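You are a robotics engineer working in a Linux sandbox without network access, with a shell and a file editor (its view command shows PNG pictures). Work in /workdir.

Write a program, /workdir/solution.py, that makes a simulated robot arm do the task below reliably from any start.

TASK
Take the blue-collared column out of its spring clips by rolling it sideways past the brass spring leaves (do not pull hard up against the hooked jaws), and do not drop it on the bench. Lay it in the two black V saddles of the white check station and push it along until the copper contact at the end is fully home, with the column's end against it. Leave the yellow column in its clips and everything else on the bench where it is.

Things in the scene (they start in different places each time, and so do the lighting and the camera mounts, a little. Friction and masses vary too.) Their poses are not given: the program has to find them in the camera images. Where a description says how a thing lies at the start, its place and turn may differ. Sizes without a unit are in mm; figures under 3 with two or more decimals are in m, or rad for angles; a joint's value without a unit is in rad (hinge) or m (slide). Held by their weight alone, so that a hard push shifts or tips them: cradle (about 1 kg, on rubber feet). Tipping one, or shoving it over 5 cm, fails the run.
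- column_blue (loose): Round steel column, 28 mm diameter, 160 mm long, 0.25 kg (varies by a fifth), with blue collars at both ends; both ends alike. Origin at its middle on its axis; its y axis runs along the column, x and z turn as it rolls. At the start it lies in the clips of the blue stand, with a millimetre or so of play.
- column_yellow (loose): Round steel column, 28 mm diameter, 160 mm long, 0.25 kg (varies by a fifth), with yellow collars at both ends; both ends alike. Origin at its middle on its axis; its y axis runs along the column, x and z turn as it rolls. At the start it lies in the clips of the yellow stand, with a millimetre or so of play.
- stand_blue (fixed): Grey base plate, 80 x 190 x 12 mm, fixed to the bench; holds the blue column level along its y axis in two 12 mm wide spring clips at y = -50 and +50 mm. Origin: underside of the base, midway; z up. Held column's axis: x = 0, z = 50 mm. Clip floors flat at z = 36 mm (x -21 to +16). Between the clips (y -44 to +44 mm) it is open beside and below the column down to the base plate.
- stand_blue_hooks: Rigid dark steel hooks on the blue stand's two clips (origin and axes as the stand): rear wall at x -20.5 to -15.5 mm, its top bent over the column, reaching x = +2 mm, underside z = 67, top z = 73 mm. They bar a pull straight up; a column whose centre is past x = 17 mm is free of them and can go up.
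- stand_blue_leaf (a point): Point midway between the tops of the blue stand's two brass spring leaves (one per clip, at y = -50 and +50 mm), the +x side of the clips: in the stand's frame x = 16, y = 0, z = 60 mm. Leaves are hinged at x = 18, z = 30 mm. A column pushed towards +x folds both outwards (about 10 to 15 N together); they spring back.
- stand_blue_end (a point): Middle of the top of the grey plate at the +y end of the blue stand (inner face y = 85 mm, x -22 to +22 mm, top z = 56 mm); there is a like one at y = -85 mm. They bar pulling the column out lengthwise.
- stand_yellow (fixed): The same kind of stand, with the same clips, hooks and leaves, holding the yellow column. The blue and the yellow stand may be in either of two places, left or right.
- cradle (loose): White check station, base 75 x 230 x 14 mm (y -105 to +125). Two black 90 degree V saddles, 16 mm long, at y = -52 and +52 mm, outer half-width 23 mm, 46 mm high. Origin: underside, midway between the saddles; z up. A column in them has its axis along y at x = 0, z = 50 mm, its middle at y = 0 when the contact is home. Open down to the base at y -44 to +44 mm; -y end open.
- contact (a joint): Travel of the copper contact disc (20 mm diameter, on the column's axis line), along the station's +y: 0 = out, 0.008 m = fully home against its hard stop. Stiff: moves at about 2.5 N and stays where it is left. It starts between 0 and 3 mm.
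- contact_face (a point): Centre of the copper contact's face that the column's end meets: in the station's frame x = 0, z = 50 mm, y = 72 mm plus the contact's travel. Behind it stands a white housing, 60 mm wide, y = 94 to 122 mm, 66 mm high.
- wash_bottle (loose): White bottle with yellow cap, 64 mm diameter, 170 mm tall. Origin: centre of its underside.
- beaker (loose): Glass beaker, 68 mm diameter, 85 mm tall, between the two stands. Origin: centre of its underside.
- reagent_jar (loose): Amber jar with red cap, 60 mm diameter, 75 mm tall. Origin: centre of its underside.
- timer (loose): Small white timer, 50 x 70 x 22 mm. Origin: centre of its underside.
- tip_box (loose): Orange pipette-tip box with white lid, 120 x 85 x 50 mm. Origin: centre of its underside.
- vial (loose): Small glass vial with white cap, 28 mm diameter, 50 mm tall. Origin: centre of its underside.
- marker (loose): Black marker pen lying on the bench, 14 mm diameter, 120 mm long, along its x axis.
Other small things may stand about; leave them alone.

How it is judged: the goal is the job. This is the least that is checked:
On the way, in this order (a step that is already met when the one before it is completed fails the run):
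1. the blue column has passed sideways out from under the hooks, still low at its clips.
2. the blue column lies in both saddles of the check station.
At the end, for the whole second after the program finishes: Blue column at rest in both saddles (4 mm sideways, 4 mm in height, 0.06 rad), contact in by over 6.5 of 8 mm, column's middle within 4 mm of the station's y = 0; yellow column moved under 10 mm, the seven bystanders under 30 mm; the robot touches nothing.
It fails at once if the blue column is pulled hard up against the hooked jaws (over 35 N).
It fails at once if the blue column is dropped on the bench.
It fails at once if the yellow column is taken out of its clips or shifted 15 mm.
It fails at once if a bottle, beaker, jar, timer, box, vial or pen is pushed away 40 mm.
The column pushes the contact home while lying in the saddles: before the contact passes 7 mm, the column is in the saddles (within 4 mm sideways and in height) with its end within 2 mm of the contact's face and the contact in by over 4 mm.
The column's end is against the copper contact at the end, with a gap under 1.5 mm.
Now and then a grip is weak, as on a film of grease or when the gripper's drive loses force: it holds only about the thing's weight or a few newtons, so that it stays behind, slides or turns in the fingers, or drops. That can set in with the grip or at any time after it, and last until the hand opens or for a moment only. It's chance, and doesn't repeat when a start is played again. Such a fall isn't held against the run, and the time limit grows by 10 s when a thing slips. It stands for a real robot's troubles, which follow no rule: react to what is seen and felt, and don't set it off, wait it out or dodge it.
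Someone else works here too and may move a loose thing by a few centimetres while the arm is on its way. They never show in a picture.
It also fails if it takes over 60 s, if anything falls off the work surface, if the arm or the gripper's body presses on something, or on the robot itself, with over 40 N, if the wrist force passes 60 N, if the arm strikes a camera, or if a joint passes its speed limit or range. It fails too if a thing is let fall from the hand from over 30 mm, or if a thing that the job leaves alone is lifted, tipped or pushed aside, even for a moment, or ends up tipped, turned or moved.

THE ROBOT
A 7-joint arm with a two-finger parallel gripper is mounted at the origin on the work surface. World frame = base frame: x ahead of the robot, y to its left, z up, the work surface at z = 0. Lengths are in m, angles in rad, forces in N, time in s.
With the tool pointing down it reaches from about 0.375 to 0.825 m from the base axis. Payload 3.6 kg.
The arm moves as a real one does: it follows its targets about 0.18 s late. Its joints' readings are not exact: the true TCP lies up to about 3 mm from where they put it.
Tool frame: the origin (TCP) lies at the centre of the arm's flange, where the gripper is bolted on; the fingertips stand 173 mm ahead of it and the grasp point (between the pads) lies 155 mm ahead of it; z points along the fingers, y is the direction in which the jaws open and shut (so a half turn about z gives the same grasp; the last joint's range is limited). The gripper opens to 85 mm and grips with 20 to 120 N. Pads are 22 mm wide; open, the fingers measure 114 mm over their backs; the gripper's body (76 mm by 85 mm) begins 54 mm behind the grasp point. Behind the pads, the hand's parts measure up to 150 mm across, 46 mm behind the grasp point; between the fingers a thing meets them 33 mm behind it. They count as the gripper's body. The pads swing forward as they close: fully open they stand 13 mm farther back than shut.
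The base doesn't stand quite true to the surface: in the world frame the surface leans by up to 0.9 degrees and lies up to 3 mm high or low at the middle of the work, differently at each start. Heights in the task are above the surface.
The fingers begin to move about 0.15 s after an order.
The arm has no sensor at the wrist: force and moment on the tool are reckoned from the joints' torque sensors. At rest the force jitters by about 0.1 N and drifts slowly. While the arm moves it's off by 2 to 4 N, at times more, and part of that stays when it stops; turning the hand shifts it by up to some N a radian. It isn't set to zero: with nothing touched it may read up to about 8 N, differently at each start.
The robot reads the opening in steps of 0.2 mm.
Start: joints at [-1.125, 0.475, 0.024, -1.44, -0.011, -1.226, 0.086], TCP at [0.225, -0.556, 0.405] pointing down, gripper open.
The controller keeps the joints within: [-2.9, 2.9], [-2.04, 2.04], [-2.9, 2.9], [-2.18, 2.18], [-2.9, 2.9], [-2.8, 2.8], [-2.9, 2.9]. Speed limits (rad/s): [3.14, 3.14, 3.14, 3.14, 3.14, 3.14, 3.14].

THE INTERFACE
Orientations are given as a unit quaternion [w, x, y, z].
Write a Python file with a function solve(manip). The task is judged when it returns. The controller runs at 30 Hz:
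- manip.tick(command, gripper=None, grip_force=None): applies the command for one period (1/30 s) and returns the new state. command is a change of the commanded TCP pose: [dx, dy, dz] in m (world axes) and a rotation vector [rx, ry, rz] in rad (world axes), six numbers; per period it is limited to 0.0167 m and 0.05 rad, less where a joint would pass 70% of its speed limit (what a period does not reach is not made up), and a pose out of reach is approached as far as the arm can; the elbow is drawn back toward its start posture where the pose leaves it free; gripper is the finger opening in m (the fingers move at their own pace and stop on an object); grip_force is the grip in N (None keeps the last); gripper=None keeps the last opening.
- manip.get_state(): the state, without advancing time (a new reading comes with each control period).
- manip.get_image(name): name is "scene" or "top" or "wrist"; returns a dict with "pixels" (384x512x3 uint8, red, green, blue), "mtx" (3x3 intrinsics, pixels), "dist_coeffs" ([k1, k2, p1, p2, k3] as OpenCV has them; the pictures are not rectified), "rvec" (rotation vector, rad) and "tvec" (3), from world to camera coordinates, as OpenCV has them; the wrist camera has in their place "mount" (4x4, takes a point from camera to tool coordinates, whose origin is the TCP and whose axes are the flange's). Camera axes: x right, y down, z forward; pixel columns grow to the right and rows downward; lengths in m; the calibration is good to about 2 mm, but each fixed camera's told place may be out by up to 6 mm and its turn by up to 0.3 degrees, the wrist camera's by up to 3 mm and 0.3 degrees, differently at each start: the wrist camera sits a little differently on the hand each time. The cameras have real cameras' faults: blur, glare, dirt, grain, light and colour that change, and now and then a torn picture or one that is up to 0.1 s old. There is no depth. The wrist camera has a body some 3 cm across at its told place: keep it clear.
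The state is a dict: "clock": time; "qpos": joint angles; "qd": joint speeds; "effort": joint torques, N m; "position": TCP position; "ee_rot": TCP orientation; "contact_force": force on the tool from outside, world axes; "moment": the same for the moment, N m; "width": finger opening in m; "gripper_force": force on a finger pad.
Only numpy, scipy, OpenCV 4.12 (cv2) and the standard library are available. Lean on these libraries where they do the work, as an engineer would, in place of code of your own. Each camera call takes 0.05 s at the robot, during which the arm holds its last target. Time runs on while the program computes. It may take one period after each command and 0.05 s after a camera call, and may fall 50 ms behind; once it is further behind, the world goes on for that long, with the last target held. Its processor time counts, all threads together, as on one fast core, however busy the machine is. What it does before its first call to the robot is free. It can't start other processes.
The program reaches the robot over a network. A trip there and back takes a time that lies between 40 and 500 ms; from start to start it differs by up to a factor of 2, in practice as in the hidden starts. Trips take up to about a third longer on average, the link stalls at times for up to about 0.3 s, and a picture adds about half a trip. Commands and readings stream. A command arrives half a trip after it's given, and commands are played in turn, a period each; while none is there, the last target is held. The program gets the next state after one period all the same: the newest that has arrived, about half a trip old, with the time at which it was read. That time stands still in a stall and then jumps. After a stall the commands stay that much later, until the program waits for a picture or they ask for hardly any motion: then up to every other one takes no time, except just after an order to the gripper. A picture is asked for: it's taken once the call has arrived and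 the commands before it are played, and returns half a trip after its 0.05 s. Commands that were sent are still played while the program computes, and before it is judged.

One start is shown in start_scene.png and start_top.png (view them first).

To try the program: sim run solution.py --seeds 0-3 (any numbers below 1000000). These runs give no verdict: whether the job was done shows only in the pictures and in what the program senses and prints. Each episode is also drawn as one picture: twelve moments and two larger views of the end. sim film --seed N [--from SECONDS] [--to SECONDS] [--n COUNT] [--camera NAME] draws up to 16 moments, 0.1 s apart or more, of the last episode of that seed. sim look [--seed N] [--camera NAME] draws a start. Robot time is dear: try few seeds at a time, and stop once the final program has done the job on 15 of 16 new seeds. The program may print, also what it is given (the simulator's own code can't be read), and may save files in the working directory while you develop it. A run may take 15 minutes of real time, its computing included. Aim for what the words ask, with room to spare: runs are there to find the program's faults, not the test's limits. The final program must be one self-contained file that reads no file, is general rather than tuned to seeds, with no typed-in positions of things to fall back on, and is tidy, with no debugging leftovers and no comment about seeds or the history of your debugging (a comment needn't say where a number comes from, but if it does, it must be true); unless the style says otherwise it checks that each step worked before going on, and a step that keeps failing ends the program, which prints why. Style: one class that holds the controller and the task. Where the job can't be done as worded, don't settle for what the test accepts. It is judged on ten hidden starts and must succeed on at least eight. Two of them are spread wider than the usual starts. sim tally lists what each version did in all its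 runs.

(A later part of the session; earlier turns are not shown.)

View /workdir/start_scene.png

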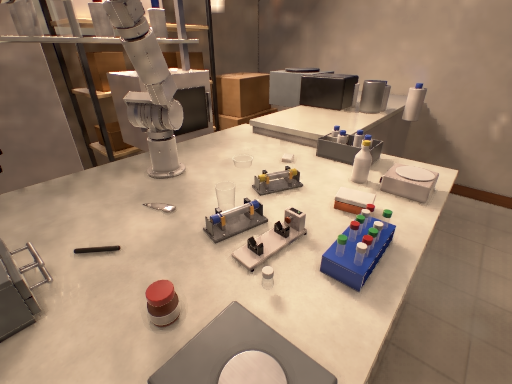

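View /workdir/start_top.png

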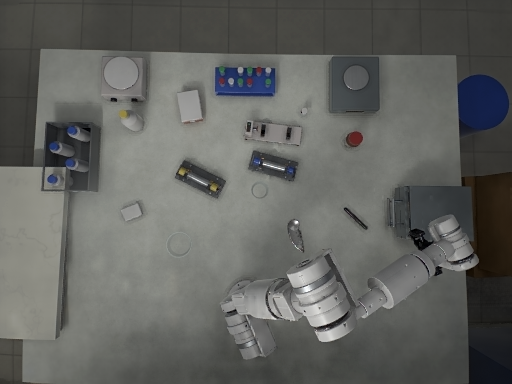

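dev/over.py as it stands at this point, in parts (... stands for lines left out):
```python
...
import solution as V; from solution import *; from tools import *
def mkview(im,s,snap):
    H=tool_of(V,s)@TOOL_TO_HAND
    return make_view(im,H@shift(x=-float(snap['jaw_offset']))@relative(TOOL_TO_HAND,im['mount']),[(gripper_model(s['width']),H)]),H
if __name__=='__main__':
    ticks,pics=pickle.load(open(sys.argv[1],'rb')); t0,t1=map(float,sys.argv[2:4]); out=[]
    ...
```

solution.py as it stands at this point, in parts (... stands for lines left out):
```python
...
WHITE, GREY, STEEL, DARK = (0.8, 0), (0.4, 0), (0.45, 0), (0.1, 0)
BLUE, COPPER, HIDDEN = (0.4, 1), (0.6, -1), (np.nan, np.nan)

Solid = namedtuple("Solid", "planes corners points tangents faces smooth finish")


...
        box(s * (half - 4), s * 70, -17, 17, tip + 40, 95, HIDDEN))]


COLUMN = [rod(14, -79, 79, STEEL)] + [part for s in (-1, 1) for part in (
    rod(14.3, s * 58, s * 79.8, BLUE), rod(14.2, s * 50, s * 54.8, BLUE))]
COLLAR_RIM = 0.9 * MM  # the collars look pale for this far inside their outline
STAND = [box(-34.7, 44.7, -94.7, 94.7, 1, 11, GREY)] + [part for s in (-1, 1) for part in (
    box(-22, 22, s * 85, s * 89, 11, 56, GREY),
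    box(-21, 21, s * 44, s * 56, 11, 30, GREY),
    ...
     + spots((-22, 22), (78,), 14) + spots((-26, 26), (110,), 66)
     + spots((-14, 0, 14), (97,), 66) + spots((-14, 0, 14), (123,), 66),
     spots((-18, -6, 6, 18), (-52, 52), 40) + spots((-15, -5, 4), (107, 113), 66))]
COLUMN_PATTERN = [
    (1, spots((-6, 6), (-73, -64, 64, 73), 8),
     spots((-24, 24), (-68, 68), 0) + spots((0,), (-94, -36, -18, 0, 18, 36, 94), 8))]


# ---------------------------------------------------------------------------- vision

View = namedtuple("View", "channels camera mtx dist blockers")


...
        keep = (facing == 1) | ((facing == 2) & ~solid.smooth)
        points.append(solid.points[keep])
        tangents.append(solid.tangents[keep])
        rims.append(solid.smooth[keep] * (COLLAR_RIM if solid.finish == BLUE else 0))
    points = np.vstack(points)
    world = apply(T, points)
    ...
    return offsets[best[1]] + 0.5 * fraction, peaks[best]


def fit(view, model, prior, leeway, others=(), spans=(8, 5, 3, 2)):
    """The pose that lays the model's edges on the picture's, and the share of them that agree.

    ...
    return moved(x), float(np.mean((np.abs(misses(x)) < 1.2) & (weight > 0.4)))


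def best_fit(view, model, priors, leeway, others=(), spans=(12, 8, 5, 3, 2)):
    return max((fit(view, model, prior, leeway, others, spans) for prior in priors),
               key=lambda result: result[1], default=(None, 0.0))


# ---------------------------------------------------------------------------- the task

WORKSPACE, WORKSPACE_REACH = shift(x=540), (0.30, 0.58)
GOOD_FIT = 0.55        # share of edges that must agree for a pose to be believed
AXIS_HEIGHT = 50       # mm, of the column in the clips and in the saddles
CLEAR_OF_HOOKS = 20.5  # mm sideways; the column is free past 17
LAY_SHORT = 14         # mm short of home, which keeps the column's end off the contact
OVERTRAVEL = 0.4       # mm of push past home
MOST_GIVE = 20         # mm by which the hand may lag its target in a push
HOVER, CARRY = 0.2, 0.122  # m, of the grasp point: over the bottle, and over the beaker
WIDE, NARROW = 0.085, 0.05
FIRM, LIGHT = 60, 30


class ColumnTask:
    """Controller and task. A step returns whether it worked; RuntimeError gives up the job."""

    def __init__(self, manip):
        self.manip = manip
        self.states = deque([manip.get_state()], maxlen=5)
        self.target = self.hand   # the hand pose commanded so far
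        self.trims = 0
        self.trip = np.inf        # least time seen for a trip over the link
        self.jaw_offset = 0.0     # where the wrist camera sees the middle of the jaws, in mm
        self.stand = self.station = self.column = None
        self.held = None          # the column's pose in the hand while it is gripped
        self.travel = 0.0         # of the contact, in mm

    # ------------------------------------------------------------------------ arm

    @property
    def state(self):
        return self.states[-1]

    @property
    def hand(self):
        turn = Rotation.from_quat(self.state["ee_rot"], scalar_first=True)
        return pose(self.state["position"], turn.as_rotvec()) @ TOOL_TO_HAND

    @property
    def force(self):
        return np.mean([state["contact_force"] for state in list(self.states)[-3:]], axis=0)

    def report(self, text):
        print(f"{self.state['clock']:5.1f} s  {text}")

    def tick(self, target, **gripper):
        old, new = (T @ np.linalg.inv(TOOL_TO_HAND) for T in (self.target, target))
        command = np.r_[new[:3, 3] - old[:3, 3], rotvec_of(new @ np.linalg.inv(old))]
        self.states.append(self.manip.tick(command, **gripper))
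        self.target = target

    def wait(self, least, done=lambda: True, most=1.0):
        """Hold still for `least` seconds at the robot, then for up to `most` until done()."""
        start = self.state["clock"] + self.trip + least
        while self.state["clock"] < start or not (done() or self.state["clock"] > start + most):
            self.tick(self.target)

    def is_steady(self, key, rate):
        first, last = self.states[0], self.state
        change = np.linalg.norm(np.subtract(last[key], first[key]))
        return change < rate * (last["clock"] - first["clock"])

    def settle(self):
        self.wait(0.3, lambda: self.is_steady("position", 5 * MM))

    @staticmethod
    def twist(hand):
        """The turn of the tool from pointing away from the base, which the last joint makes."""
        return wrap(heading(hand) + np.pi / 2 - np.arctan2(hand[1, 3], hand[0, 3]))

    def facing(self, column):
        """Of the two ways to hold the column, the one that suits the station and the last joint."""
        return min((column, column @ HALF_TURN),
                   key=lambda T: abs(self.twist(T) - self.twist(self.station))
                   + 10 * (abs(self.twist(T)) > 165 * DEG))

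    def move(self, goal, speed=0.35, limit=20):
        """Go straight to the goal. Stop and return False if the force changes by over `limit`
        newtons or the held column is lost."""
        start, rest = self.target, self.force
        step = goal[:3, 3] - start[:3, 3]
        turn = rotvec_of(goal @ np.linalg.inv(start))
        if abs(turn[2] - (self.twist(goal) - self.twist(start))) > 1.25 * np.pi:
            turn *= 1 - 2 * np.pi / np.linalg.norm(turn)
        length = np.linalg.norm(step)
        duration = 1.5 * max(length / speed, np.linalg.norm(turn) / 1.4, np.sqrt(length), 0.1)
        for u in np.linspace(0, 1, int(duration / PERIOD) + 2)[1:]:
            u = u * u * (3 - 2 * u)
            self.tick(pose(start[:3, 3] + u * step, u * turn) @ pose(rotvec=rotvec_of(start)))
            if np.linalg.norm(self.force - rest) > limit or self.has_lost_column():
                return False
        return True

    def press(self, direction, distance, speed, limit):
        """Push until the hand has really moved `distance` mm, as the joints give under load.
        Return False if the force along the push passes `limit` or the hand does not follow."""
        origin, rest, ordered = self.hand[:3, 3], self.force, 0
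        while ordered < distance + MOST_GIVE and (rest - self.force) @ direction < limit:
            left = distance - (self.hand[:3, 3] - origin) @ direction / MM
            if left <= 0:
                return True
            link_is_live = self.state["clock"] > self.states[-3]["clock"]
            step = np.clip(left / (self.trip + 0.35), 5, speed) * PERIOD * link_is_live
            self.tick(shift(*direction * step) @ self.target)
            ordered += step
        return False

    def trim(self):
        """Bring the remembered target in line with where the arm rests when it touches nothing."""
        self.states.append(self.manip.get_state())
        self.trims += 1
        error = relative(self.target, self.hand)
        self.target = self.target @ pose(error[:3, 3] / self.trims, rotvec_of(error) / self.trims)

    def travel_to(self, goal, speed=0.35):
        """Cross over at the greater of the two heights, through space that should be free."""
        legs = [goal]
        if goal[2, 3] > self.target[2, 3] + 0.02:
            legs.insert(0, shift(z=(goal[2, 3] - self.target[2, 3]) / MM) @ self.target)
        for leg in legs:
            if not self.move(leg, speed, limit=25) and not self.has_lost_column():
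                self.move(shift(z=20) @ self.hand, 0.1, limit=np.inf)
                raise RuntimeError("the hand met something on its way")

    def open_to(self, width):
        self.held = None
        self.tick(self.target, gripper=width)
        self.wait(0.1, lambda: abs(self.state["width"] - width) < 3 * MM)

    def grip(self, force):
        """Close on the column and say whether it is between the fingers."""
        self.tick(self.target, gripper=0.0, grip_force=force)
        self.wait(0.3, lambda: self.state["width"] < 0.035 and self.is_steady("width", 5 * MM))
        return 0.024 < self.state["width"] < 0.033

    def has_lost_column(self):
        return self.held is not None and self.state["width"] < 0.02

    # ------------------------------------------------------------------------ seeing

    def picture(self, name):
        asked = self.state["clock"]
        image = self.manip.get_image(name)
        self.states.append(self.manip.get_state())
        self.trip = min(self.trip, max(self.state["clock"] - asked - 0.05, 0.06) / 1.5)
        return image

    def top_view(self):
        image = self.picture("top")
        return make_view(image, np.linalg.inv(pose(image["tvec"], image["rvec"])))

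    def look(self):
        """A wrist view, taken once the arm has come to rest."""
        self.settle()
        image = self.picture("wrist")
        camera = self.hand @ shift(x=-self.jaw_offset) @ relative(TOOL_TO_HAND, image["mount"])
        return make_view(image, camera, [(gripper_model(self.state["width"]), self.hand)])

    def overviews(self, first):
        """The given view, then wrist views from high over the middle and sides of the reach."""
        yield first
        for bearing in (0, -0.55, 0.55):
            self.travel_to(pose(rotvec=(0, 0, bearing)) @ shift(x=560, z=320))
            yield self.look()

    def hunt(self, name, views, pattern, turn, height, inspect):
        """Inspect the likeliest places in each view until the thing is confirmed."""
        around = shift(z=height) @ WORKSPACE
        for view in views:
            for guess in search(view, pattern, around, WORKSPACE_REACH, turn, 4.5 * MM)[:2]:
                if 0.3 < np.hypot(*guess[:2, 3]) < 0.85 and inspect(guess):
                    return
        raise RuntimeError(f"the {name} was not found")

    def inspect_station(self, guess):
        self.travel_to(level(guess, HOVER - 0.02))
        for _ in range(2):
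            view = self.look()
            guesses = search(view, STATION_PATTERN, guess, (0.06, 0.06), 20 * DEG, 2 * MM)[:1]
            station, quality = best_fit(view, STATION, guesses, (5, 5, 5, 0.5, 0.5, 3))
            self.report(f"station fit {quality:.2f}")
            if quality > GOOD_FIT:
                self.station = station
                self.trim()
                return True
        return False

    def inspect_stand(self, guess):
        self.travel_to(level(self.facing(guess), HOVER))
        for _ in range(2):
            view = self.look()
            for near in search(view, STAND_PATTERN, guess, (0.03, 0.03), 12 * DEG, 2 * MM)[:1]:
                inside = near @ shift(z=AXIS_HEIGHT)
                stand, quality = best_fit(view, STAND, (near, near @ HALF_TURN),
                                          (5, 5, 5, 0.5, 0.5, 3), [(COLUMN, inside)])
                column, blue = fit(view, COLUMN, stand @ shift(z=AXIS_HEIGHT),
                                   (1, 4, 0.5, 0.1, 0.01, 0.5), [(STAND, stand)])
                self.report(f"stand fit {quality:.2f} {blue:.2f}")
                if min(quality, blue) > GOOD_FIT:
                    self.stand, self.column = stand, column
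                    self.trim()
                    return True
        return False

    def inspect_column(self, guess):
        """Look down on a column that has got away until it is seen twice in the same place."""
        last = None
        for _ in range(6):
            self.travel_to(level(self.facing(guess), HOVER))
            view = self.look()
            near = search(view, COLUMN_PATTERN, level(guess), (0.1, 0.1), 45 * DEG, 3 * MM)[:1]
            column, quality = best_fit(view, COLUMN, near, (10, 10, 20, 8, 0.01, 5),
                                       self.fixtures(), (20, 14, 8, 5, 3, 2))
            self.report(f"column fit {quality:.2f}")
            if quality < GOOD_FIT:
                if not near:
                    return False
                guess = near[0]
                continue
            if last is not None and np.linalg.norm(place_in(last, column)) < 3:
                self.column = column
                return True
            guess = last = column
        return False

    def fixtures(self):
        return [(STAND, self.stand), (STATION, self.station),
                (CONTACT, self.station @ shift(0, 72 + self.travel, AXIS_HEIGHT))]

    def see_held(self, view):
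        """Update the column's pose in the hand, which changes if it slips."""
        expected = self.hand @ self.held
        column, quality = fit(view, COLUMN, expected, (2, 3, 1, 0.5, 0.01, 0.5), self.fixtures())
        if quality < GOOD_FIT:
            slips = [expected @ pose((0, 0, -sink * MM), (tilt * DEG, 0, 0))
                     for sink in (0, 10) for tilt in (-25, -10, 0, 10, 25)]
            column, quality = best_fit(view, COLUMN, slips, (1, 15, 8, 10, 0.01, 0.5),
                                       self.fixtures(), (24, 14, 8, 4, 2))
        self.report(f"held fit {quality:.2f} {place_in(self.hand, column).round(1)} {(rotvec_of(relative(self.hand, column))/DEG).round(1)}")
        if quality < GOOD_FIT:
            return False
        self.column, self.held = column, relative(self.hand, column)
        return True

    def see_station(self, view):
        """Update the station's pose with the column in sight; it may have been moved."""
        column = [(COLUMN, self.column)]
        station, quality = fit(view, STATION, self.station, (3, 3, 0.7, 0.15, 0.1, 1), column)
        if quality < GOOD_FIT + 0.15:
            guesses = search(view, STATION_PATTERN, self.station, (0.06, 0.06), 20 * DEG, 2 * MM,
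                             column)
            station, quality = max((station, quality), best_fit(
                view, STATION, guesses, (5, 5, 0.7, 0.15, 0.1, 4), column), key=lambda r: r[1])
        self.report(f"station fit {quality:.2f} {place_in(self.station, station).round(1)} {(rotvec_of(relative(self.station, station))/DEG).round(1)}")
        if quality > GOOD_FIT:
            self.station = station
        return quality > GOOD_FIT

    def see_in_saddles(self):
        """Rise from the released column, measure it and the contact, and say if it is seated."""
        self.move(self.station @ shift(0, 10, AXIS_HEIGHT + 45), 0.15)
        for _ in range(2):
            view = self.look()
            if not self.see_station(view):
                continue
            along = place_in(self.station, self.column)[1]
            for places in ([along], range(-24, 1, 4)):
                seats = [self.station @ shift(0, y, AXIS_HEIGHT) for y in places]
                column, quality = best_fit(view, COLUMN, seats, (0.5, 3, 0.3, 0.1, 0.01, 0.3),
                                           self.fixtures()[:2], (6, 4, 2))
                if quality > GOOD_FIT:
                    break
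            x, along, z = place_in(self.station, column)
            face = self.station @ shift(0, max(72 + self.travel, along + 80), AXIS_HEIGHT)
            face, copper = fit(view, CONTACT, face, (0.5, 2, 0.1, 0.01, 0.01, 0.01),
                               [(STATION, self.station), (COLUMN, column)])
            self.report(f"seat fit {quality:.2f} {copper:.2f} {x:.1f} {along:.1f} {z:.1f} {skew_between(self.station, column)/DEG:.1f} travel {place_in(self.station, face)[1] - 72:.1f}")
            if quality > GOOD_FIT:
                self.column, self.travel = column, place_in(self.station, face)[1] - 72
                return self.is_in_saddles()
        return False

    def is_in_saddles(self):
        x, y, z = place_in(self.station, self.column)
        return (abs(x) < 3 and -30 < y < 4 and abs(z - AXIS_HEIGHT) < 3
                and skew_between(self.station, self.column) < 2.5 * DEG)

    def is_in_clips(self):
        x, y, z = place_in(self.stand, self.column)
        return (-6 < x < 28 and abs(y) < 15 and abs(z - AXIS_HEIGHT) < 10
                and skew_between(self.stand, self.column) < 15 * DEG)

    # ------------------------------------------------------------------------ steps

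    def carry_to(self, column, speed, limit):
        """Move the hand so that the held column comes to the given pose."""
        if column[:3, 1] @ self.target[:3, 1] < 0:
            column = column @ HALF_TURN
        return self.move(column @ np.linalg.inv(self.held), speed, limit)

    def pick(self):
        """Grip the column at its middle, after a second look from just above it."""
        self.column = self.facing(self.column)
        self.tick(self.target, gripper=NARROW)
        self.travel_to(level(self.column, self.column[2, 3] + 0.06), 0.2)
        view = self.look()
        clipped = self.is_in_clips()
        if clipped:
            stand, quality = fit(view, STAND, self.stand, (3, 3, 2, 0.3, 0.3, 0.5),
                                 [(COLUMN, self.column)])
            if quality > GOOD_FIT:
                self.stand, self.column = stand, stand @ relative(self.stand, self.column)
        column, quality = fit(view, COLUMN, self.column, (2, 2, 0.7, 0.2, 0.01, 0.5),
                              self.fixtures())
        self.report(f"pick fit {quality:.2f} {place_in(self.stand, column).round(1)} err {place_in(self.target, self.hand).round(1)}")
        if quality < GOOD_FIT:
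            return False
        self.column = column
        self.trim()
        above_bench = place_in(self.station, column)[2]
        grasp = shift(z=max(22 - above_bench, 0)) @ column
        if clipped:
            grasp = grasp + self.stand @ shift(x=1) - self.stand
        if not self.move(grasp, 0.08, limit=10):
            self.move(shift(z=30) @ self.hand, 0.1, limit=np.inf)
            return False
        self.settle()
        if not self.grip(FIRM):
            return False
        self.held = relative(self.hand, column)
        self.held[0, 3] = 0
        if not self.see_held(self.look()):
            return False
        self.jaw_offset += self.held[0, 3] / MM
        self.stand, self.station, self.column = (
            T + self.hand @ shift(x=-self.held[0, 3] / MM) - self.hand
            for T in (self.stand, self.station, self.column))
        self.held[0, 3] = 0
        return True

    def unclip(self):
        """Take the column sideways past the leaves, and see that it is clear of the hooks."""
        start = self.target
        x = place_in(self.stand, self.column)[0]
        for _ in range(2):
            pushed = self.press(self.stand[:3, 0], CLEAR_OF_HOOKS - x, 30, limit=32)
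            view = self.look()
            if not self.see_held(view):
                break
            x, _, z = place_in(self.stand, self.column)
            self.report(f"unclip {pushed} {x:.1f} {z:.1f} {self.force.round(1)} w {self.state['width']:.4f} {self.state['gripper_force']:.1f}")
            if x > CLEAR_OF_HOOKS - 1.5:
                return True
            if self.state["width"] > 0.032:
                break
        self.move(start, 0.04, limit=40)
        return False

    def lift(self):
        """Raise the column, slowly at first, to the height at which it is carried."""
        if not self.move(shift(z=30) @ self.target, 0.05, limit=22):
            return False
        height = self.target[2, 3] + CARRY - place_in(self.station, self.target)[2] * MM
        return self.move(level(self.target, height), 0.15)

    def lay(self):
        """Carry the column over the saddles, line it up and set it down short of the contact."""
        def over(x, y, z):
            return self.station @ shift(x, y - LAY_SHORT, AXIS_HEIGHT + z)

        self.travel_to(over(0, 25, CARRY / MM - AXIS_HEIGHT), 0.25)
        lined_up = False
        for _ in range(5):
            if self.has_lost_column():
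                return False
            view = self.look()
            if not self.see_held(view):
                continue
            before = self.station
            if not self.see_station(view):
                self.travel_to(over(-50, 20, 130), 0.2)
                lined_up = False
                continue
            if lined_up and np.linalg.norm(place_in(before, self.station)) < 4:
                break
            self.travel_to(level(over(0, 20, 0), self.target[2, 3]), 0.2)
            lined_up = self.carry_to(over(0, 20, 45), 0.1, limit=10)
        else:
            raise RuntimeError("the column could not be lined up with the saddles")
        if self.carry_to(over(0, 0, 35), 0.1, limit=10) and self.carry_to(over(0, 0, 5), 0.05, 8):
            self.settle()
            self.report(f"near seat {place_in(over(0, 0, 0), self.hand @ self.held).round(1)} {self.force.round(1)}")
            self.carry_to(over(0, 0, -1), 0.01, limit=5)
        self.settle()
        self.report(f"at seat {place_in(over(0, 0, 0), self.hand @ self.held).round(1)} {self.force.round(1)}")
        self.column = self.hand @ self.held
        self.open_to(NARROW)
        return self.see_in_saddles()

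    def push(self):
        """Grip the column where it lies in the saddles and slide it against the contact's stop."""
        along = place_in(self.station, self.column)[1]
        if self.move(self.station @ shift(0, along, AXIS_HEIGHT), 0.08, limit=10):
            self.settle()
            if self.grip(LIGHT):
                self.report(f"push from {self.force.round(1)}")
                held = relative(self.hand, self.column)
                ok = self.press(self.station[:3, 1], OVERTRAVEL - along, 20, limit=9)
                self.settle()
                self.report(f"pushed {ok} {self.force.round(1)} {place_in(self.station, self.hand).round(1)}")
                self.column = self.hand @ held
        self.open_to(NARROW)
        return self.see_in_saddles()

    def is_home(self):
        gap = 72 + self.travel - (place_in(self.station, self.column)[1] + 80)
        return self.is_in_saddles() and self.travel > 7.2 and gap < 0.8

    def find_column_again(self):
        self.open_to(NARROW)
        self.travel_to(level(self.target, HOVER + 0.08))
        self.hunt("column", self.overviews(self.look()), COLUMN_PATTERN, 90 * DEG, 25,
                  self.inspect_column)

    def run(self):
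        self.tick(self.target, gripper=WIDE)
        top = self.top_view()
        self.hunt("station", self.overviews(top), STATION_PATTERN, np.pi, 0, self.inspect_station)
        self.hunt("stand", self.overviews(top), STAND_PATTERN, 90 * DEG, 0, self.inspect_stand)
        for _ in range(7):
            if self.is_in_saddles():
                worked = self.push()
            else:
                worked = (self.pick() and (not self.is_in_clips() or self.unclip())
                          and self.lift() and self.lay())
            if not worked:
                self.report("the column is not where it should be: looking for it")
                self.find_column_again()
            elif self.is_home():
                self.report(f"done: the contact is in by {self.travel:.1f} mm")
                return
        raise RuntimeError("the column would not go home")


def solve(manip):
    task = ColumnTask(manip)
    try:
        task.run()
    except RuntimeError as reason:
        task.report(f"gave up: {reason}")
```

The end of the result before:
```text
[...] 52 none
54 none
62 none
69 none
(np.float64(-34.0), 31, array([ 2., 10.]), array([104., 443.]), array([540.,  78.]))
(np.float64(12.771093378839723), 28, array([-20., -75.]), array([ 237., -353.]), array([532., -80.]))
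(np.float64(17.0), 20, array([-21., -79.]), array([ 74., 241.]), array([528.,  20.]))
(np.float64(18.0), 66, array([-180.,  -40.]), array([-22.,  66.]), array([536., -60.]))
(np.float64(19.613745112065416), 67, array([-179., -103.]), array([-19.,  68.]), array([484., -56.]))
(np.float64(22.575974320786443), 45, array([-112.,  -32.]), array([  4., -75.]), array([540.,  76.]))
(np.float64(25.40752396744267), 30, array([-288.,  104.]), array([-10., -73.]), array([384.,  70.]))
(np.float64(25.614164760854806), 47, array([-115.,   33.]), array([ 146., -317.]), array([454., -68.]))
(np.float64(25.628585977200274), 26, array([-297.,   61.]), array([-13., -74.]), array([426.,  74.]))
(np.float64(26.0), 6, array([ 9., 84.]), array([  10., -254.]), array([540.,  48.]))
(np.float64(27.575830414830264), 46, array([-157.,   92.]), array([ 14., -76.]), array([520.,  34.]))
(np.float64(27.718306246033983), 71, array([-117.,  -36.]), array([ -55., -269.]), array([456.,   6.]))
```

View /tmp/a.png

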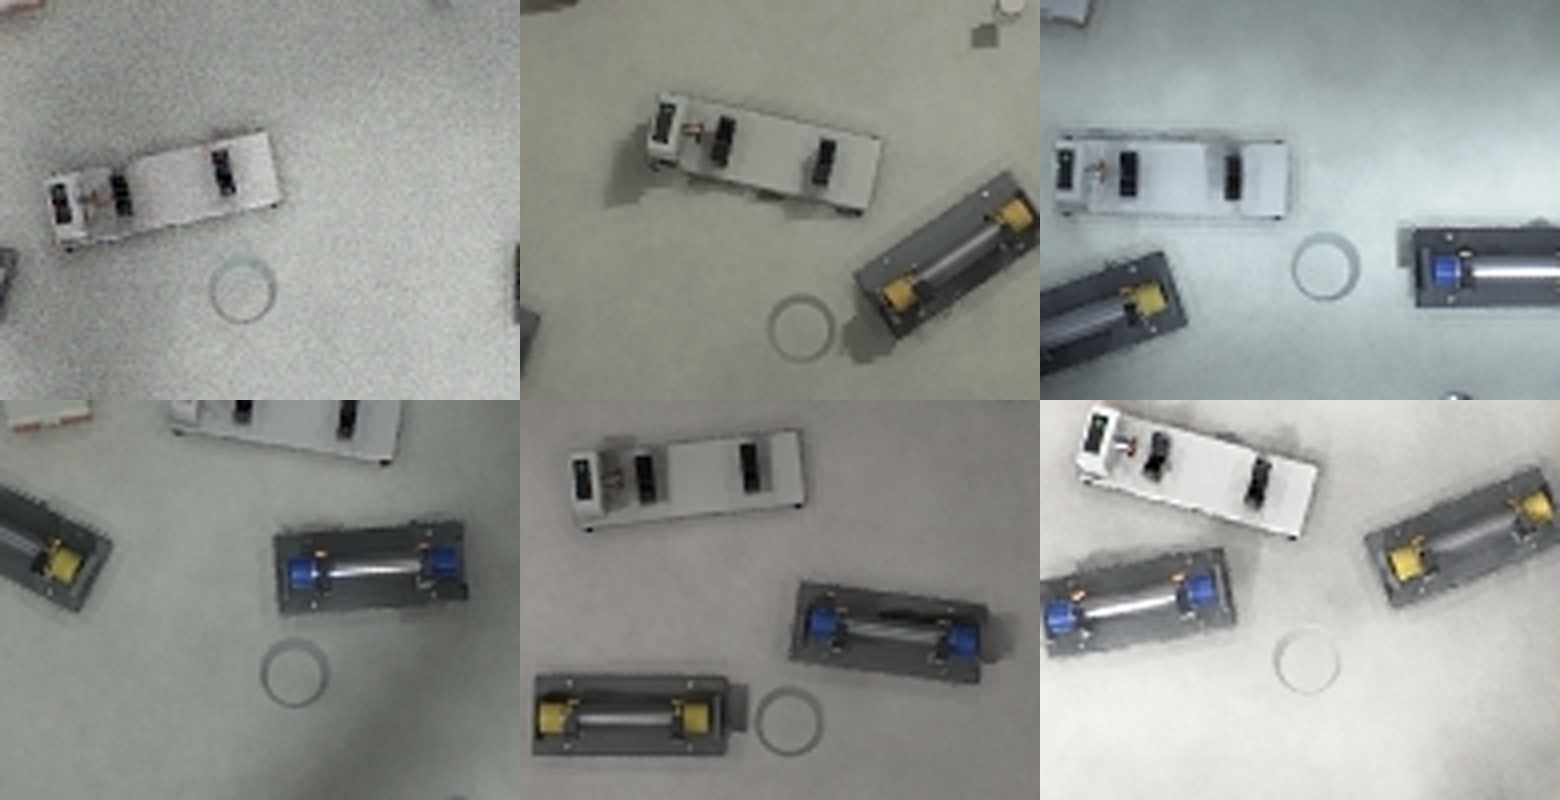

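```bash
cd /workdir; python3 - <<'E'
s=open('solution.py').read()
def rep(a,b):
    global s
    assert s.count(a)==1,a
    s=s.replace(a,b)
rep('''COLUMN = [rod(14, -79, 79, STEEL)] + [part for s in (-1, 1) for part in (
    rod(14.3, s * 58, s * 79.8, BLUE), rod(14.2, s * 50, s * 54.8, BLUE))]
COLLAR_RIM = 0.9 * MM  # the collars look pale for this far inside their outline
''','''COLUMN = [rod(14, -79.7, 79.7, STEEL)] + [part for s in (-1, 1) for part in (
    rod(14.2, s * 58.3, s * 79.5, BLUE), rod(14.2, s * 49.7, s * 54.8, BLUE))]
''')
rep("Solid = namedtuple","PALE_RIM = 0.7 * MM  # round parts look washed out for this far inside their outline\n\nSolid = namedtuple")
rep("rims.append(solid.smooth[keep] * (COLLAR_RIM if solid.finish == BLUE else 0))","rims.append(solid.smooth[keep] * PALE_RIM)")
s=s[:s.index("# ---------------------------------------------------------------------------- the task")]
s+='''# ---------------------------------------------------------------------------- the task

WORKSPACE, WORKSPACE_REACH = shift(x=540), (0.30, 0.58)  # middle and half-size of the search
GOOD_FIT = 0.55       # share of edges that must agree for a pose to be believed
AXIS_HEIGHT = 50      # mm, of the column in the clips and in the saddles
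CLEAR_OF_HOOKS = 20   # mm sideways; the column is free past 17
LAY_SHORT = 14        # mm short of home, which keeps the column's end off the contact
OVERTRAVEL = 0.5      # mm of push past home
MOST_GIVE = 22        # mm by which the hand may lag its target in a push
HOVER = 0.2           # m, height of the grasp point at which the fingers clear the bottle
CARRY = 122           # mm, height at which the carried column clears the beaker
OPENING = 0.046       # m; a wider hand could brush the things beside the column
FIRM, LIGHT = 60, 30  # N of grip


class ColumnTask:
    """Controller and task. A step returns whether it worked; RuntimeError gives up the job."""

    def __init__(self, manip):
        self.manip = manip
        self.states = deque([manip.get_state()] * 5, maxlen=5)
        self.target = self.hand  # the hand pose commanded so far
        self.trims = 0
        self.trip = np.inf       # least time seen for a trip over the link
        self.stand = self.station = self.column = None
        self.held = None         # the column's pose in the hand while it is gripped
        self.jaw = 0.0           # mm across the hand at which the camera sees a gripped column
        self.travel = 0.0        # mm by which the contact is in

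    # ------------------------------------------------------------------------ arm

    @property
    def state(self):
        return self.states[-1]

    @property
    def hand(self):
        turn = Rotation.from_quat(self.state["ee_rot"], scalar_first=True)
        return pose(self.state["position"], turn.as_rotvec()) @ TOOL_TO_HAND

    @property
    def force(self):
        return np.mean([state["contact_force"] for state in list(self.states)[-3:]], axis=0)

    def report(self, text):
        print(f"{self.state['clock']:5.1f} s  {text}")

    def tick(self, target, **gripper):
        old, new = (T @ np.linalg.inv(TOOL_TO_HAND) for T in (self.target, target))
        command = np.r_[new[:3, 3] - old[:3, 3], rotvec_of(new @ np.linalg.inv(old))]
        self.states.append(self.manip.tick(command, **gripper))
        self.target = target

    def wait(self, least, done, most=1.0):
        """Hold still for `least` seconds at the robot, then for up to `most` until done()."""
        start = self.state["clock"] + self.trip + least
        while self.state["clock"] < start or not (done() or self.state["clock"] > start + most):
            self.tick(self.target)

    def is_steady(self, key, rate):
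        first, last = self.states[0], self.state
        change = np.linalg.norm(np.subtract(last[key], first[key]))
        return change < rate * (last["clock"] - first["clock"])

    def settle(self):
        self.wait(0.3, lambda: self.is_steady("position", 5 * MM))

    def trim(self):
        """Bring the remembered target in line with where the arm rests when it touches nothing."""
        self.states.append(self.manip.get_state())
        self.trims += 1
        error = relative(self.target, self.hand)
        share = 1 if np.linalg.norm(error[:3, 3]) > 6 * MM else 1 / self.trims
        self.target = self.target @ pose(share * error[:3, 3], share * rotvec_of(error))

    @staticmethod
    def twist(hand):
        """The turn of the tool from pointing away from the base, which the last joint makes."""
        return wrap(heading(hand) + np.pi / 2 - np.arctan2(hand[1, 3], hand[0, 3]))

    def facing(self, column):
        """Of the two ways to hold the column, the one that suits the station and the last joint."""
        return min((column, column @ HALF_TURN),
                   key=lambda T: abs(self.twist(T) - self.twist(self.station))
                   + 10 * (abs(self.twist(T)) > 165 * DEG))

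    def move(self, goal, speed, limit):
        """Go straight to the goal. Stop and return False if the force changes by over `limit`
        newtons or the held column is lost."""
        start, rest = self.target, self.force
        step = goal[:3, 3] - start[:3, 3]
        turn = rotvec_of(goal @ np.linalg.inv(start))
        if abs(turn[2] - (self.twist(goal) - self.twist(start))) > 1.25 * np.pi:
            turn *= 1 - 2 * np.pi / np.linalg.norm(turn)  # the last joint needs the long way round
        length = np.linalg.norm(step)
        duration = 1.5 * max(length / speed, np.linalg.norm(turn) / 1.4, np.sqrt(length))
        for u in np.linspace(0, 1, int(duration / PERIOD) + 2)[1:]:
            u = u * u * (3 - 2 * u)
            self.tick(pose(start[:3, 3] + u * step, u * turn) @ pose(rotvec=rotvec_of(start)))
            if np.linalg.norm(self.force - rest) > limit or self.has_lost_column():
                return False
        return True

    def travel_to(self, goal, speed=0.35):
        """Move through space that should be free, rising first if the goal is higher."""
        rise = (goal[2, 3] - self.target[2, 3]) / MM
        for leg in [shift(z=rise) @ self.target, goal] if rise > 20 else [goal]:
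            if not self.move(leg, speed, limit=25) and not self.has_lost_column():
                self.move(shift(z=20) @ self.hand, 0.1, limit=np.inf)
                raise RuntimeError("the hand met something on its way")

    def press(self, direction, distance, speed, limit, load=None):
        """Push until the hand has really moved `distance` mm, since the joints give under load.

        It stops early at `limit` newtons along the push. With `load`, the hand eases up or down
        to keep the upward force on it at that reading.
        """
        origin, rest, ordered = self.hand[:3, 3], self.force, 0
        while ordered < distance + MOST_GIVE and (rest - self.force) @ direction < limit:
            left = distance - (self.hand[:3, 3] - origin) @ direction / MM
            if left <= 0:
                break
            period = PERIOD if self.state["clock"] > self.states[-3]["clock"] else 0  # link stalled
            lag = self.trip + 0.5
            step = np.clip(left / lag, 4, speed) * period
            ease = 0 if load is None else np.clip(0.2 * (self.force[2] - load) / lag, -1, 3) * period
            self.tick(shift(*direction * step) @ shift(z=ease) @ self.target)
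            ordered += step

    def release(self):
        self.held = None
        self.tick(self.target, gripper=OPENING)
        self.wait(0.1, lambda: self.state["width"] > OPENING - 3 * MM)

    def grip(self, force):
        """Close on the column and say whether it is between the fingers."""
        self.tick(self.target, gripper=0.0, grip_force=force)
        self.wait(0.3, lambda: self.state["width"] < 0.035 and self.is_steady("width", 5 * MM))
        self.report(f"DBG grip {self.state['width']:.4f} {self.state['gripper_force']:.1f}")
        return 0.024 < self.state["width"] < 0.033

    def has_lost_column(self):
        return self.held is not None and self.state["width"] < 0.02

    # ------------------------------------------------------------------------ seeing

    def picture(self, name):
        asked = self.state["clock"]
        image = self.manip.get_image(name)
        self.states.append(self.manip.get_state())
        self.trip = min(self.trip, max(self.state["clock"] - asked - 0.05, 0.06) / 1.5)
        return image

    def top_view(self):
        image = self.picture("top")
        return make_view(image, np.linalg.inv(pose(image["tvec"], image["rvec"])))

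    def look(self):
        """A wrist view, taken once the arm has come to rest."""
        self.settle()
        image = self.picture("wrist")
        camera = self.hand @ relative(TOOL_TO_HAND, image["mount"])
        return make_view(image, camera, [(gripper_model(self.state["width"]), self.hand)])

    def fixtures(self):
        return [(STAND, self.stand), (STATION, self.station)]

    def overviews(self, top):
        """The top view, then wrist views from high over the middle and sides of the reach."""
        yield top
        for bearing in (0, -0.55, 0.55):
            self.travel_to(pose(rotvec=(0, 0, bearing)) @ shift(x=560, z=320))
            yield self.look()

    def hunt(self, name, top, pattern, turn, inspect):
        """Inspect the likeliest places in one overview after another until the thing is found."""
        for view in self.overviews(top):
            for guess in search(view, pattern, WORKSPACE, WORKSPACE_REACH, turn, 4.5 * MM)[:2]:
                if 0.3 < np.hypot(*guess[:2, 3]) < 0.85 and inspect(guess):
                    return
        raise RuntimeError(f"the {name} was not found")

    def inspect_station(self, guess):
        self.travel_to(level(guess, HOVER - 0.02))
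        for _ in range(2):
            view = self.look()
            near = search(view, STATION_PATTERN, guess, (0.06, 0.06), 20 * DEG, 2 * MM)[:1]
            station, quality = best_fit(view, STATION, near, (5, 5, 5, 0.5, 0.5, 3))
            self.report(f"DBG station fit {quality:.2f}")
            if quality > GOOD_FIT:
                self.station = station
                self.trim()
                return True
        return False

    def inspect_stand(self, guess):
        """Measure the stand, trying it both ways round to tell the leaves from the hooks."""
        self.travel_to(level(self.facing(guess), HOVER))
        for _ in range(2):
            view = self.look()
            options = []
            for near in search(view, STAND_PATTERN, guess, (0.03, 0.03), 12 * DEG, 2 * MM)[:1]:
                for prior in (near, near @ HALF_TURN):
                    stand, grey = fit(view, STAND, prior, (5, 5, 5, 0.5, 0.5, 3),
                                      [(COLUMN, near @ shift(z=AXIS_HEIGHT))])
                    column, blue = fit(view, COLUMN, stand @ shift(z=AXIS_HEIGHT),
                                       (1, 4, 0.5, 0.1, 0.01, 0.5), [(STAND, stand)])
                    self.report(f"DBG stand fit {grey:.2f} {blue:.2f}")
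                    if min(grey, blue) > GOOD_FIT:
                        options.append((grey + blue, stand, column))
            if options:
                _, self.stand, self.column = max(options, key=lambda option: option[0])
                self.trim()
                return True
        return False

    def inspect_column(self, guess):
        """Look down on a column that has got away, until it is known to lie still."""
        last = None
        self.travel_to(level(self.facing(guess), HOVER))
        for _ in range(6):
            view = self.look()
            near = search(view, COLUMN_PATTERN, level(guess, 0), (0.15, 0.15), 90 * DEG, 4 * MM)
            if not near:
                return False
            eye, middle = view.camera[:3, 3], apply(near[0], np.array([0, 0, LOOSE_HEIGHT * MM]))
            priors = [pose(eye + (middle - eye) * (eye[2] - z) / (eye[2] - middle[2]),
                           rotvec_of(near[0])) @ pose(rotvec=(tilt * DEG, 0, 0))
                      for z, tilt in ((0.014, 0), (0.05, 0), (0.035, -15), (0.035, 15))]
            column, quality = best_fit(view, COLUMN, priors, (6, 6, 10, 6, 0.01, 4),
                                       self.fixtures())
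            self.report(f"DBG column fit {quality:.2f} {(column[:3,3]/MM).round()} {(rotvec_of(column)/DEG).round()}")
            if quality > GOOD_FIT:
                self.column = column
                if self.is_in_clips() or (last is not None
                                          and np.linalg.norm(place_in(last, column)) < 3):
                    return True
                last = column
            guess = near[0]
            self.travel_to(level(self.facing(guess), HOVER - 0.02))
        return False

    def see_held(self, view):
        """Update the column's pose in the hand, which changes if it slips."""
        expected = self.hand @ self.held
        column, quality = fit(view, COLUMN, expected, (2, 3, 1, 0.3, 0.01, 0.5), self.fixtures())
        if quality < GOOD_FIT + 0.1:
            slips = [column] + [expected @ pose((0, 0, -sink * MM), (tilt * DEG, 0, 0))
                                for sink in (0, 10) for tilt in (-25, -10, 0, 10, 25)]
            column, quality = best_fit(view, COLUMN, slips, (1, 15, 8, 10, 0.01, 0.5),
                                       self.fixtures(), (24, 14, 8, 4, 2))
        self.report(f"DBG held fit {quality:.2f} {place_in(self.hand, column).round(1)} {(rotvec_of(relative(self.hand, column))/DEG).round(1)} w {self.state['width']:.4f} {self.state['gripper_force']:.1f}")
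        self.column = column if quality > GOOD_FIT else expected
        self.held = relative(self.hand, self.column)
        return quality > GOOD_FIT

    def see_station(self, view):
        """Update the station's pose with the column in sight; it may have been moved."""
        column = [(COLUMN, self.column)]
        station, quality = fit(view, STATION, self.station, (3, 3, 0.7, 0.15, 0.1, 1), column)
        if quality < GOOD_FIT + 0.15:
            near = search(view, STATION_PATTERN, self.station, (0.06, 0.06), 20 * DEG, 2 * MM,
                          column)
            station, quality = best_fit(view, STATION, [self.station] + near,
                                        (5, 5, 0.7, 0.15, 0.1, 4), column)
        self.report(f"DBG station fit {quality:.2f} {place_in(self.station, station).round(1)} {(rotvec_of(relative(self.station, station))/DEG).round(1)}")
        if quality > GOOD_FIT:
            self.station = station
        return quality > GOOD_FIT

    def see_in_saddles(self):
        """Rise from the released column, see that it is seated, and measure it and the contact."""
        self.travel_to(self.seat(y=10, z=45), 0.15)
        expected = place_in(self.station, self.column)[1]
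        for places in ([expected], range(-28, 1, 4)):
            view = self.look()
            if not self.see_station(view):
                continue
            column, blue = best_fit(view, COLUMN, [self.seat(y=y) for y in places],
                                    (0.5, 3, 0.3, 0.1, 0.01, 0.3), self.fixtures(), (6, 4, 2))
            end = place_in(self.station, column)[1] + 80
            face, copper = fit(view, CONTACT, self.seat(y=max(72 + self.travel, end)),
                               (0.5, 2, 0.1, 0.01, 0.01, 0.01),
                               [(STATION, self.station), (COLUMN, column)], (6, 4, 2))
            self.report(f"DBG seat fit {blue:.2f} {copper:.2f} {place_in(self.station, column).round(1)} travel {place_in(self.station, face)[1] - 72:.1f}")
            if blue > GOOD_FIT:
                self.column, self.travel = column, place_in(self.station, face)[1] - 72
                return self.is_in_saddles()
        return False

    def seat(self, x=0, y=0, z=0):
        """The column's pose when it is home, moved by so many mm in the station's frame."""
        return self.station @ shift(x, y, AXIS_HEIGHT + z)

    def is_in_saddles(self):
        x, y, z = place_in(self.seat(), self.column)
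        return (abs(x) < 3 and -30 < y < 4 and abs(z) < 4
                and skew_between(self.station, self.column) < 2.5 * DEG)

    def is_in_clips(self):
        x, y, z = place_in(self.stand, self.column)
        return (-6 < x < 28 and abs(y) < 15 and abs(z - AXIS_HEIGHT) < 10
                and skew_between(self.stand, self.column) < 15 * DEG)

    def is_home(self):
        gap = 72 + self.travel - (place_in(self.station, self.column)[1] + 80)
        return self.travel > 7.3 and gap < 0.8

    # ------------------------------------------------------------------------ steps

    def carry_to(self, column, speed, limit):
        """Move the hand so that the held column comes to the given pose."""
        return self.move(column @ np.linalg.inv(self.held), speed, limit)

    def pick(self):
        """Grip the column at its middle, after a second look from just above it."""
        self.column = self.facing(self.column)
        self.tick(self.target, gripper=OPENING)
        self.travel_to(level(self.column, max(self.column[2, 3], 0.05) + 0.06), 0.2)
        view = self.look()
        if self.is_in_clips():
            stand, quality = fit(view, STAND, self.stand, (3, 3, 2, 0.3, 0.3, 0.5),
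                                 [(COLUMN, self.column)])
            if quality > GOOD_FIT:
                self.stand, self.column = stand, stand @ relative(self.stand, self.column)
        column, quality = fit(view, COLUMN, self.column, (2, 2, 1, 0.2, 0.01, 0.5), self.fixtures())
        self.report(f"DBG pick fit {quality:.2f} {place_in(self.stand, column).round(1)} err {place_in(self.target, self.hand).round(1)}")
        if quality < GOOD_FIT:
            return False
        self.column = column
        self.trim()
        tips_off_bench = max(21 - place_in(self.station, column)[2], 0)
        if not self.move(shift(z=tips_off_bench) @ column, 0.08, limit=10):
            self.move(shift(z=30) @ self.hand, 0.1, limit=np.inf)
            return False
        self.settle()
        if not self.grip(FIRM):
            return False
        self.held = relative(self.hand, column)
        self.held[0, 3] = self.jaw * MM
        return self.see_held(self.look())

    def unclip(self):
        """Take the column sideways past the leaves until it is seen to be clear of the hooks."""
        x = place_in(self.stand, self.column)[0]
        for _ in range(2):
            self.press(self.stand[:3, 0], CLEAR_OF_HOOKS - x, speed=30, limit=32)
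            if not self.see_held(self.look()) or self.state["width"] > 0.032:
                return False
            x = place_in(self.stand, self.column)[0]
            self.report(f"DBG unclip {place_in(self.stand, self.column).round(1)} {self.force.round(1)}")
            if x > CLEAR_OF_HOOKS - 1.5:
                return True
        return False

    def take(self):
        """Pick the column up from wherever it lies. If it will not come, leave it where it was."""
        if not self.pick():
            return False
        grasp = self.target
        if not self.is_in_clips() or self.unclip():
            low = self.target
            if self.move(shift(z=28) @ low, 0.05, limit=22):
                rise = CARRY - place_in(self.station, self.target)[2]
                self.travel_to(shift(z=rise) @ self.target, 0.15)
                return not self.has_lost_column()
            if not self.has_lost_column():
                self.move(low, 0.05, limit=30)
        if not self.has_lost_column():
            self.move(grasp, 0.04, limit=40)
        return False

    def line_up(self):
        """Hold the column just over the saddles, once two looks agree on where they are."""
        lined_up = False
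        for _ in range(6):
            view = self.look()
            if self.has_lost_column():
                return False
            before = self.station
            self.see_held(view)
            if not self.see_station(view):
                self.travel_to(self.seat(x=-50, z=130), 0.2)  # the column hides less from here
                lined_up = False
            elif lined_up and np.linalg.norm(place_in(before, self.station)) < 4:
                self.jaw = self.held[0, 3] / MM
                return True
            else:
                if np.linalg.norm(place_in(self.seat(y=8), self.target)[:2]) > 12:
                    self.travel_to(level(self.seat(y=8), self.target[2, 3]), 0.2)
                lined_up = self.carry_to(self.seat(y=8, z=45), 0.1, limit=10)
        raise RuntimeError("the column could not be lined up with the saddles")

    def lay(self):
        """Carry the column to the station and set it down in the saddles, short of the contact."""
        for last_try in (False, True):
            self.travel_to(self.seat(y=10, z=CARRY - AXIS_HEIGHT), 0.25)
            if not self.line_up():
                return False
            rest = self.force
            if (self.carry_to(self.seat(y=-LAY_SHORT, z=35), 0.1, limit=8)
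                    and self.carry_to(self.seat(y=-LAY_SHORT, z=5), 0.05, limit=7)):
                self.settle()
                self.carry_to(self.seat(y=-LAY_SHORT, z=-2.5), 0.012, limit=4)
            self.settle()
            if self.has_lost_column():
                return False
            self.column = self.hand @ self.held
            height, support = place_in(self.seat(), self.column)[2], self.force[2] - rest[2]
            self.report(f"DBG at seat {place_in(self.seat(), self.column).round(1)} {(self.force - rest).round(1)}")
            if (support > 1.5 and height < 4) or (last_try and height < 25):
                self.release()
                return self.see_in_saddles()
        raise RuntimeError("the column would not go down into the saddles")

    def push(self):
        """Grip the column where it lies in the saddles and slide it until the contact is home."""
        along = place_in(self.station, self.column)[1]
        if self.move(self.seat(x=-self.jaw, y=along, z=3), 0.08, limit=10):
            self.settle()
            free = self.force[2]
            if self.grip(LIGHT):
                held = relative(self.hand, self.column)
                rest = self.force
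                self.press(self.station[:3, 1], OVERTRAVEL - along, speed=20, limit=12, load=free + 2)
                self.settle()
                self.column = self.hand @ held
                self.report(f"DBG pushed {(self.force - rest).round(1)} z {self.force[2] - free:.1f} {place_in(self.seat(), self.column).round(1)}")
        self.release()
        return self.see_in_saddles()

    def find_column_again(self):
        last_seen = self.column if self.held is None else self.hand @ self.held
        self.release()
        if not self.inspect_column(last_seen):
            self.travel_to(PARK)
            self.settle()
            self.hunt("column", self.top_view(), COLUMN_PATTERN, 90 * DEG, self.inspect_column)

    def run(self):
        top = self.top_view()
        self.hunt("station", top, STATION_PATTERN, 180 * DEG, self.inspect_station)
        self.hunt("blue stand", top, STAND_PATTERN, 90 * DEG, self.inspect_stand)
        for _ in range(7):
            worked = self.push() if self.is_in_saddles() else self.take() and self.lay()
            if not worked:
                self.report("the column is not where it should be: looking for it")
                self.find_column_again()
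            elif self.is_home():
                self.report(f"done: the contact is in by {self.travel:.1f} mm")
                return
        raise RuntimeError("the column would not go home")


def solve(manip):
    task = ColumnTask(manip)
    try:
        task.run()
    except RuntimeError as reason:
        task.report(f"gave up: {reason}")
'''
rep('''COLUMN_PATTERN = [
    (1, spots((-6, 6), (-73, -64, 64, 73), 8),
     spots((-24, 24), (-68, 68), 0) + spots((0,), (-94, -36, -18, 0, 18, 36, 94), 8))]
''','''LOOSE_HEIGHT = 32  # between that of a column on the bench and one in the clips or saddles
COLUMN_PATTERN = [
    (1, spots((-6, 6), (-73, -64, 64, 73), LOOSE_HEIGHT),
     spots((-24, 24), (-68, 68), LOOSE_HEIGHT)
     + spots((0,), (-96, -36, -18, 0, 18, 36, 96), LOOSE_HEIGHT))]
''')
rep("self.travel_to(PARK)","self.travel_to(self.park)")
rep("        self.trims = 0\n","        self.park = self.hand    # out of the top camera's way\n        self.trims = 0\n")
rep("def fit(view, model, prior, leeway, others=(), spans=(8, 5, 3, 2)):","def fit(view, model, prior, leeway, others=(), spans=SPANS):")
rep("others=(), spans=(12, 8, 5, 3, 2)):","others=(), spans=SPANS):")
rep('View = namedtuple(','SPANS = (12, 7, 4, 2)  # pixels searched for an edge in the successive rounds of a fit\n\nView = namedtuple(')
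open('solution.py','w').write(s)
E
sed -i "s/'jaw_offset'/'jaw'/" dev/recorder.py; sed -i "s/H@shift(x=-float(snap\['jaw_offset'\]))@/H@shift(x=-float(snap.get('jaw_offset',0)))@/" dev/over.py
python3 dev/resid.py data/run_*.pkl
```

```text
('held', 'ring', np.float64(49.7)) 403 mm [-0.    0.08  0.25] agree 0.91 str [0.04 0.08]
('held', 'ring', np.float64(54.8)) 453 mm [-0.11  0.05  0.3 ] agree 0.79 str [0.04 0.08]
('held', 'ring', np.float64(58.3)) 474 mm [-0.18 -0.08  0.16] agree 0.84 str [0.03 0.08]
('held', 'ring', np.float64(79.5)) 564 mm [0.04 0.15 0.27] agree 0.89 str [0.02 0.07]
('held', 'ring', np.float64(79.7)) 919 mm [-0.17 -0.05  0.05] agree 0.92 str [0.03 0.07]
('held', 'side', 'blue', 'L') 246 mm [-0.11  0.02  0.15] agree 0.87 str [0.05 0.07]
('held', 'side', 'blue', 'R') 238 mm [-0.67  0.06  0.45] agree 0.43 str [0.03 0.04]
('held', 'side', 'steel', 'L') 87 mm [0.   0.04 0.11] agree 0.98 str [0.06 0.13]
('held', 'side', 'steel', 'R') 52 mm [-0.07  0.01  0.06] agree 0.85 str [0.02 0.13]
('seat', 'ring', np.float64(-49.7)) 133 mm [-0.08  0.26  1.03] agree 0.74 str [0.01 0.07]
('seat', 'ring', np.float64(-54.8)) 102 mm [0.08 0.28 0.6 ] agree 0.93 str [0.05 0.07]
('seat', 'ring', np.float64(-58.3)) 84 mm [-4.37  0.24  0.47] agree 0.63 str [0.   0.03]
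('seat', 'ring', np.float64(49.7)) 254 mm [-0.17 -0.07  0.18] agree 0.97 str [0.05 0.08]
('seat', 'ring', np.float64(54.8)) 269 mm [-0.24 -0.04  0.29] agree 0.9 str [0.03 0.08]
('seat', 'ring', np.float64(58.3)) 262 mm [-0.27 -0.11  0.37] agree 0.88 str [0.04 0.08]
('seat', 'ring', np.float64(79.5)) 298 mm [0.2 0.4 1. ] agree 0.59 str [0.02 0.06]
('seat', 'ring', np.float64(79.7)) 565 mm [-0.3   0.16  1.1 ] agree 0.49 str [0.01 0.05]
('seat', 'side', 'blue', 'L') 159 mm [-0.14  0.02  0.27] agree 0.92 str [0.05 0.06]
('seat', 'side', 'blue', 'R') 185 mm [-0.44 -0.01  0.37] agree 0.71 str [0.   0.04]
('seat', 'side', 'steel', 'L') 254 mm [-0.04  0.06  0.25] agree 0.96 str [0.08 0.13]
('seat', 'side', 'steel', 'R') 220 mm [-0.28 -0.08  0.03] agree 0.8 str [0.02 0.06]
('stand', 'ring', np.float64(-49.7)) 117 mm [-0.43  0.13  1.  ] agree 0.76 str [0.01 0.05]
('stand', 'ring', np.float64(-54.8)) 89 mm [-0.1   0.13  0.31] agree 1.0 str [0.05 0.06]
('stand', 'ring', np.float64(-58.3)) 87 mm [-0.44 -0.28 -0.01] agree 0.91 str [0.01 0.06]
('stand', 'ring', np.float64(-79.5)) 180 mm [0.07 0.31 0.76] agree 0.87 str [0.06 0.08]
('stand', 'ring', np.float64(-79.7)) 180 mm [0.07 0.28 0.77] agree 0.87 str [0.06 0.08]
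('stand', 'ring', np.float64(49.7)) 89 mm [-0.09 -0.01  0.1 ] agree 0.99 str [0.05 0.08]
('stand', 'ring', np.float64(54.8)) 205 mm [-0.28  0.    0.37] agree 0.77 str [0.01 0.05]
('stand', 'ring', np.float64(58.3)) 240 mm [-0.21 -0.06  0.22] agree 0.86 str [0.04 0.08]
('stand', 'ring', np.float64(79.5)) 258 mm [0.02 0.12 0.24] agree 0.89 str [0.02 0.08]
('stand', 'ring', np.float64(79.7)) 289 mm [-0.25 -0.09  0.  ] agree 0.92 str [0.02 0.08]
('stand', 'side', 'blue', 'L') 143 mm [-0.46 -0.19  0.03] agree 0.8 str [0.04 0.06]
('stand', 'side', 'blue', 'R') 161 mm [-0.58 -0.19  0.04] agree 0.75 str [0.03 0.06]
('stand', 'side', 'steel', 'L') 46 mm [1.23 2.06 2.53] agree 0.24 str [0.02 0.06]
stand [0.82 0.76 0.79 0.7  0.82 0.77 0.77 0.77]
held [0.76 0.79 0.77 0.78 0.83 0.71 0.73 0.7  0.75 0.81 0.77 0.81 0.8  0.77 0.82 0.81 0.82]
seat [0.73 0.72 0.77 0.72 0.59 0.75 0.58 0.71 0.77]
```

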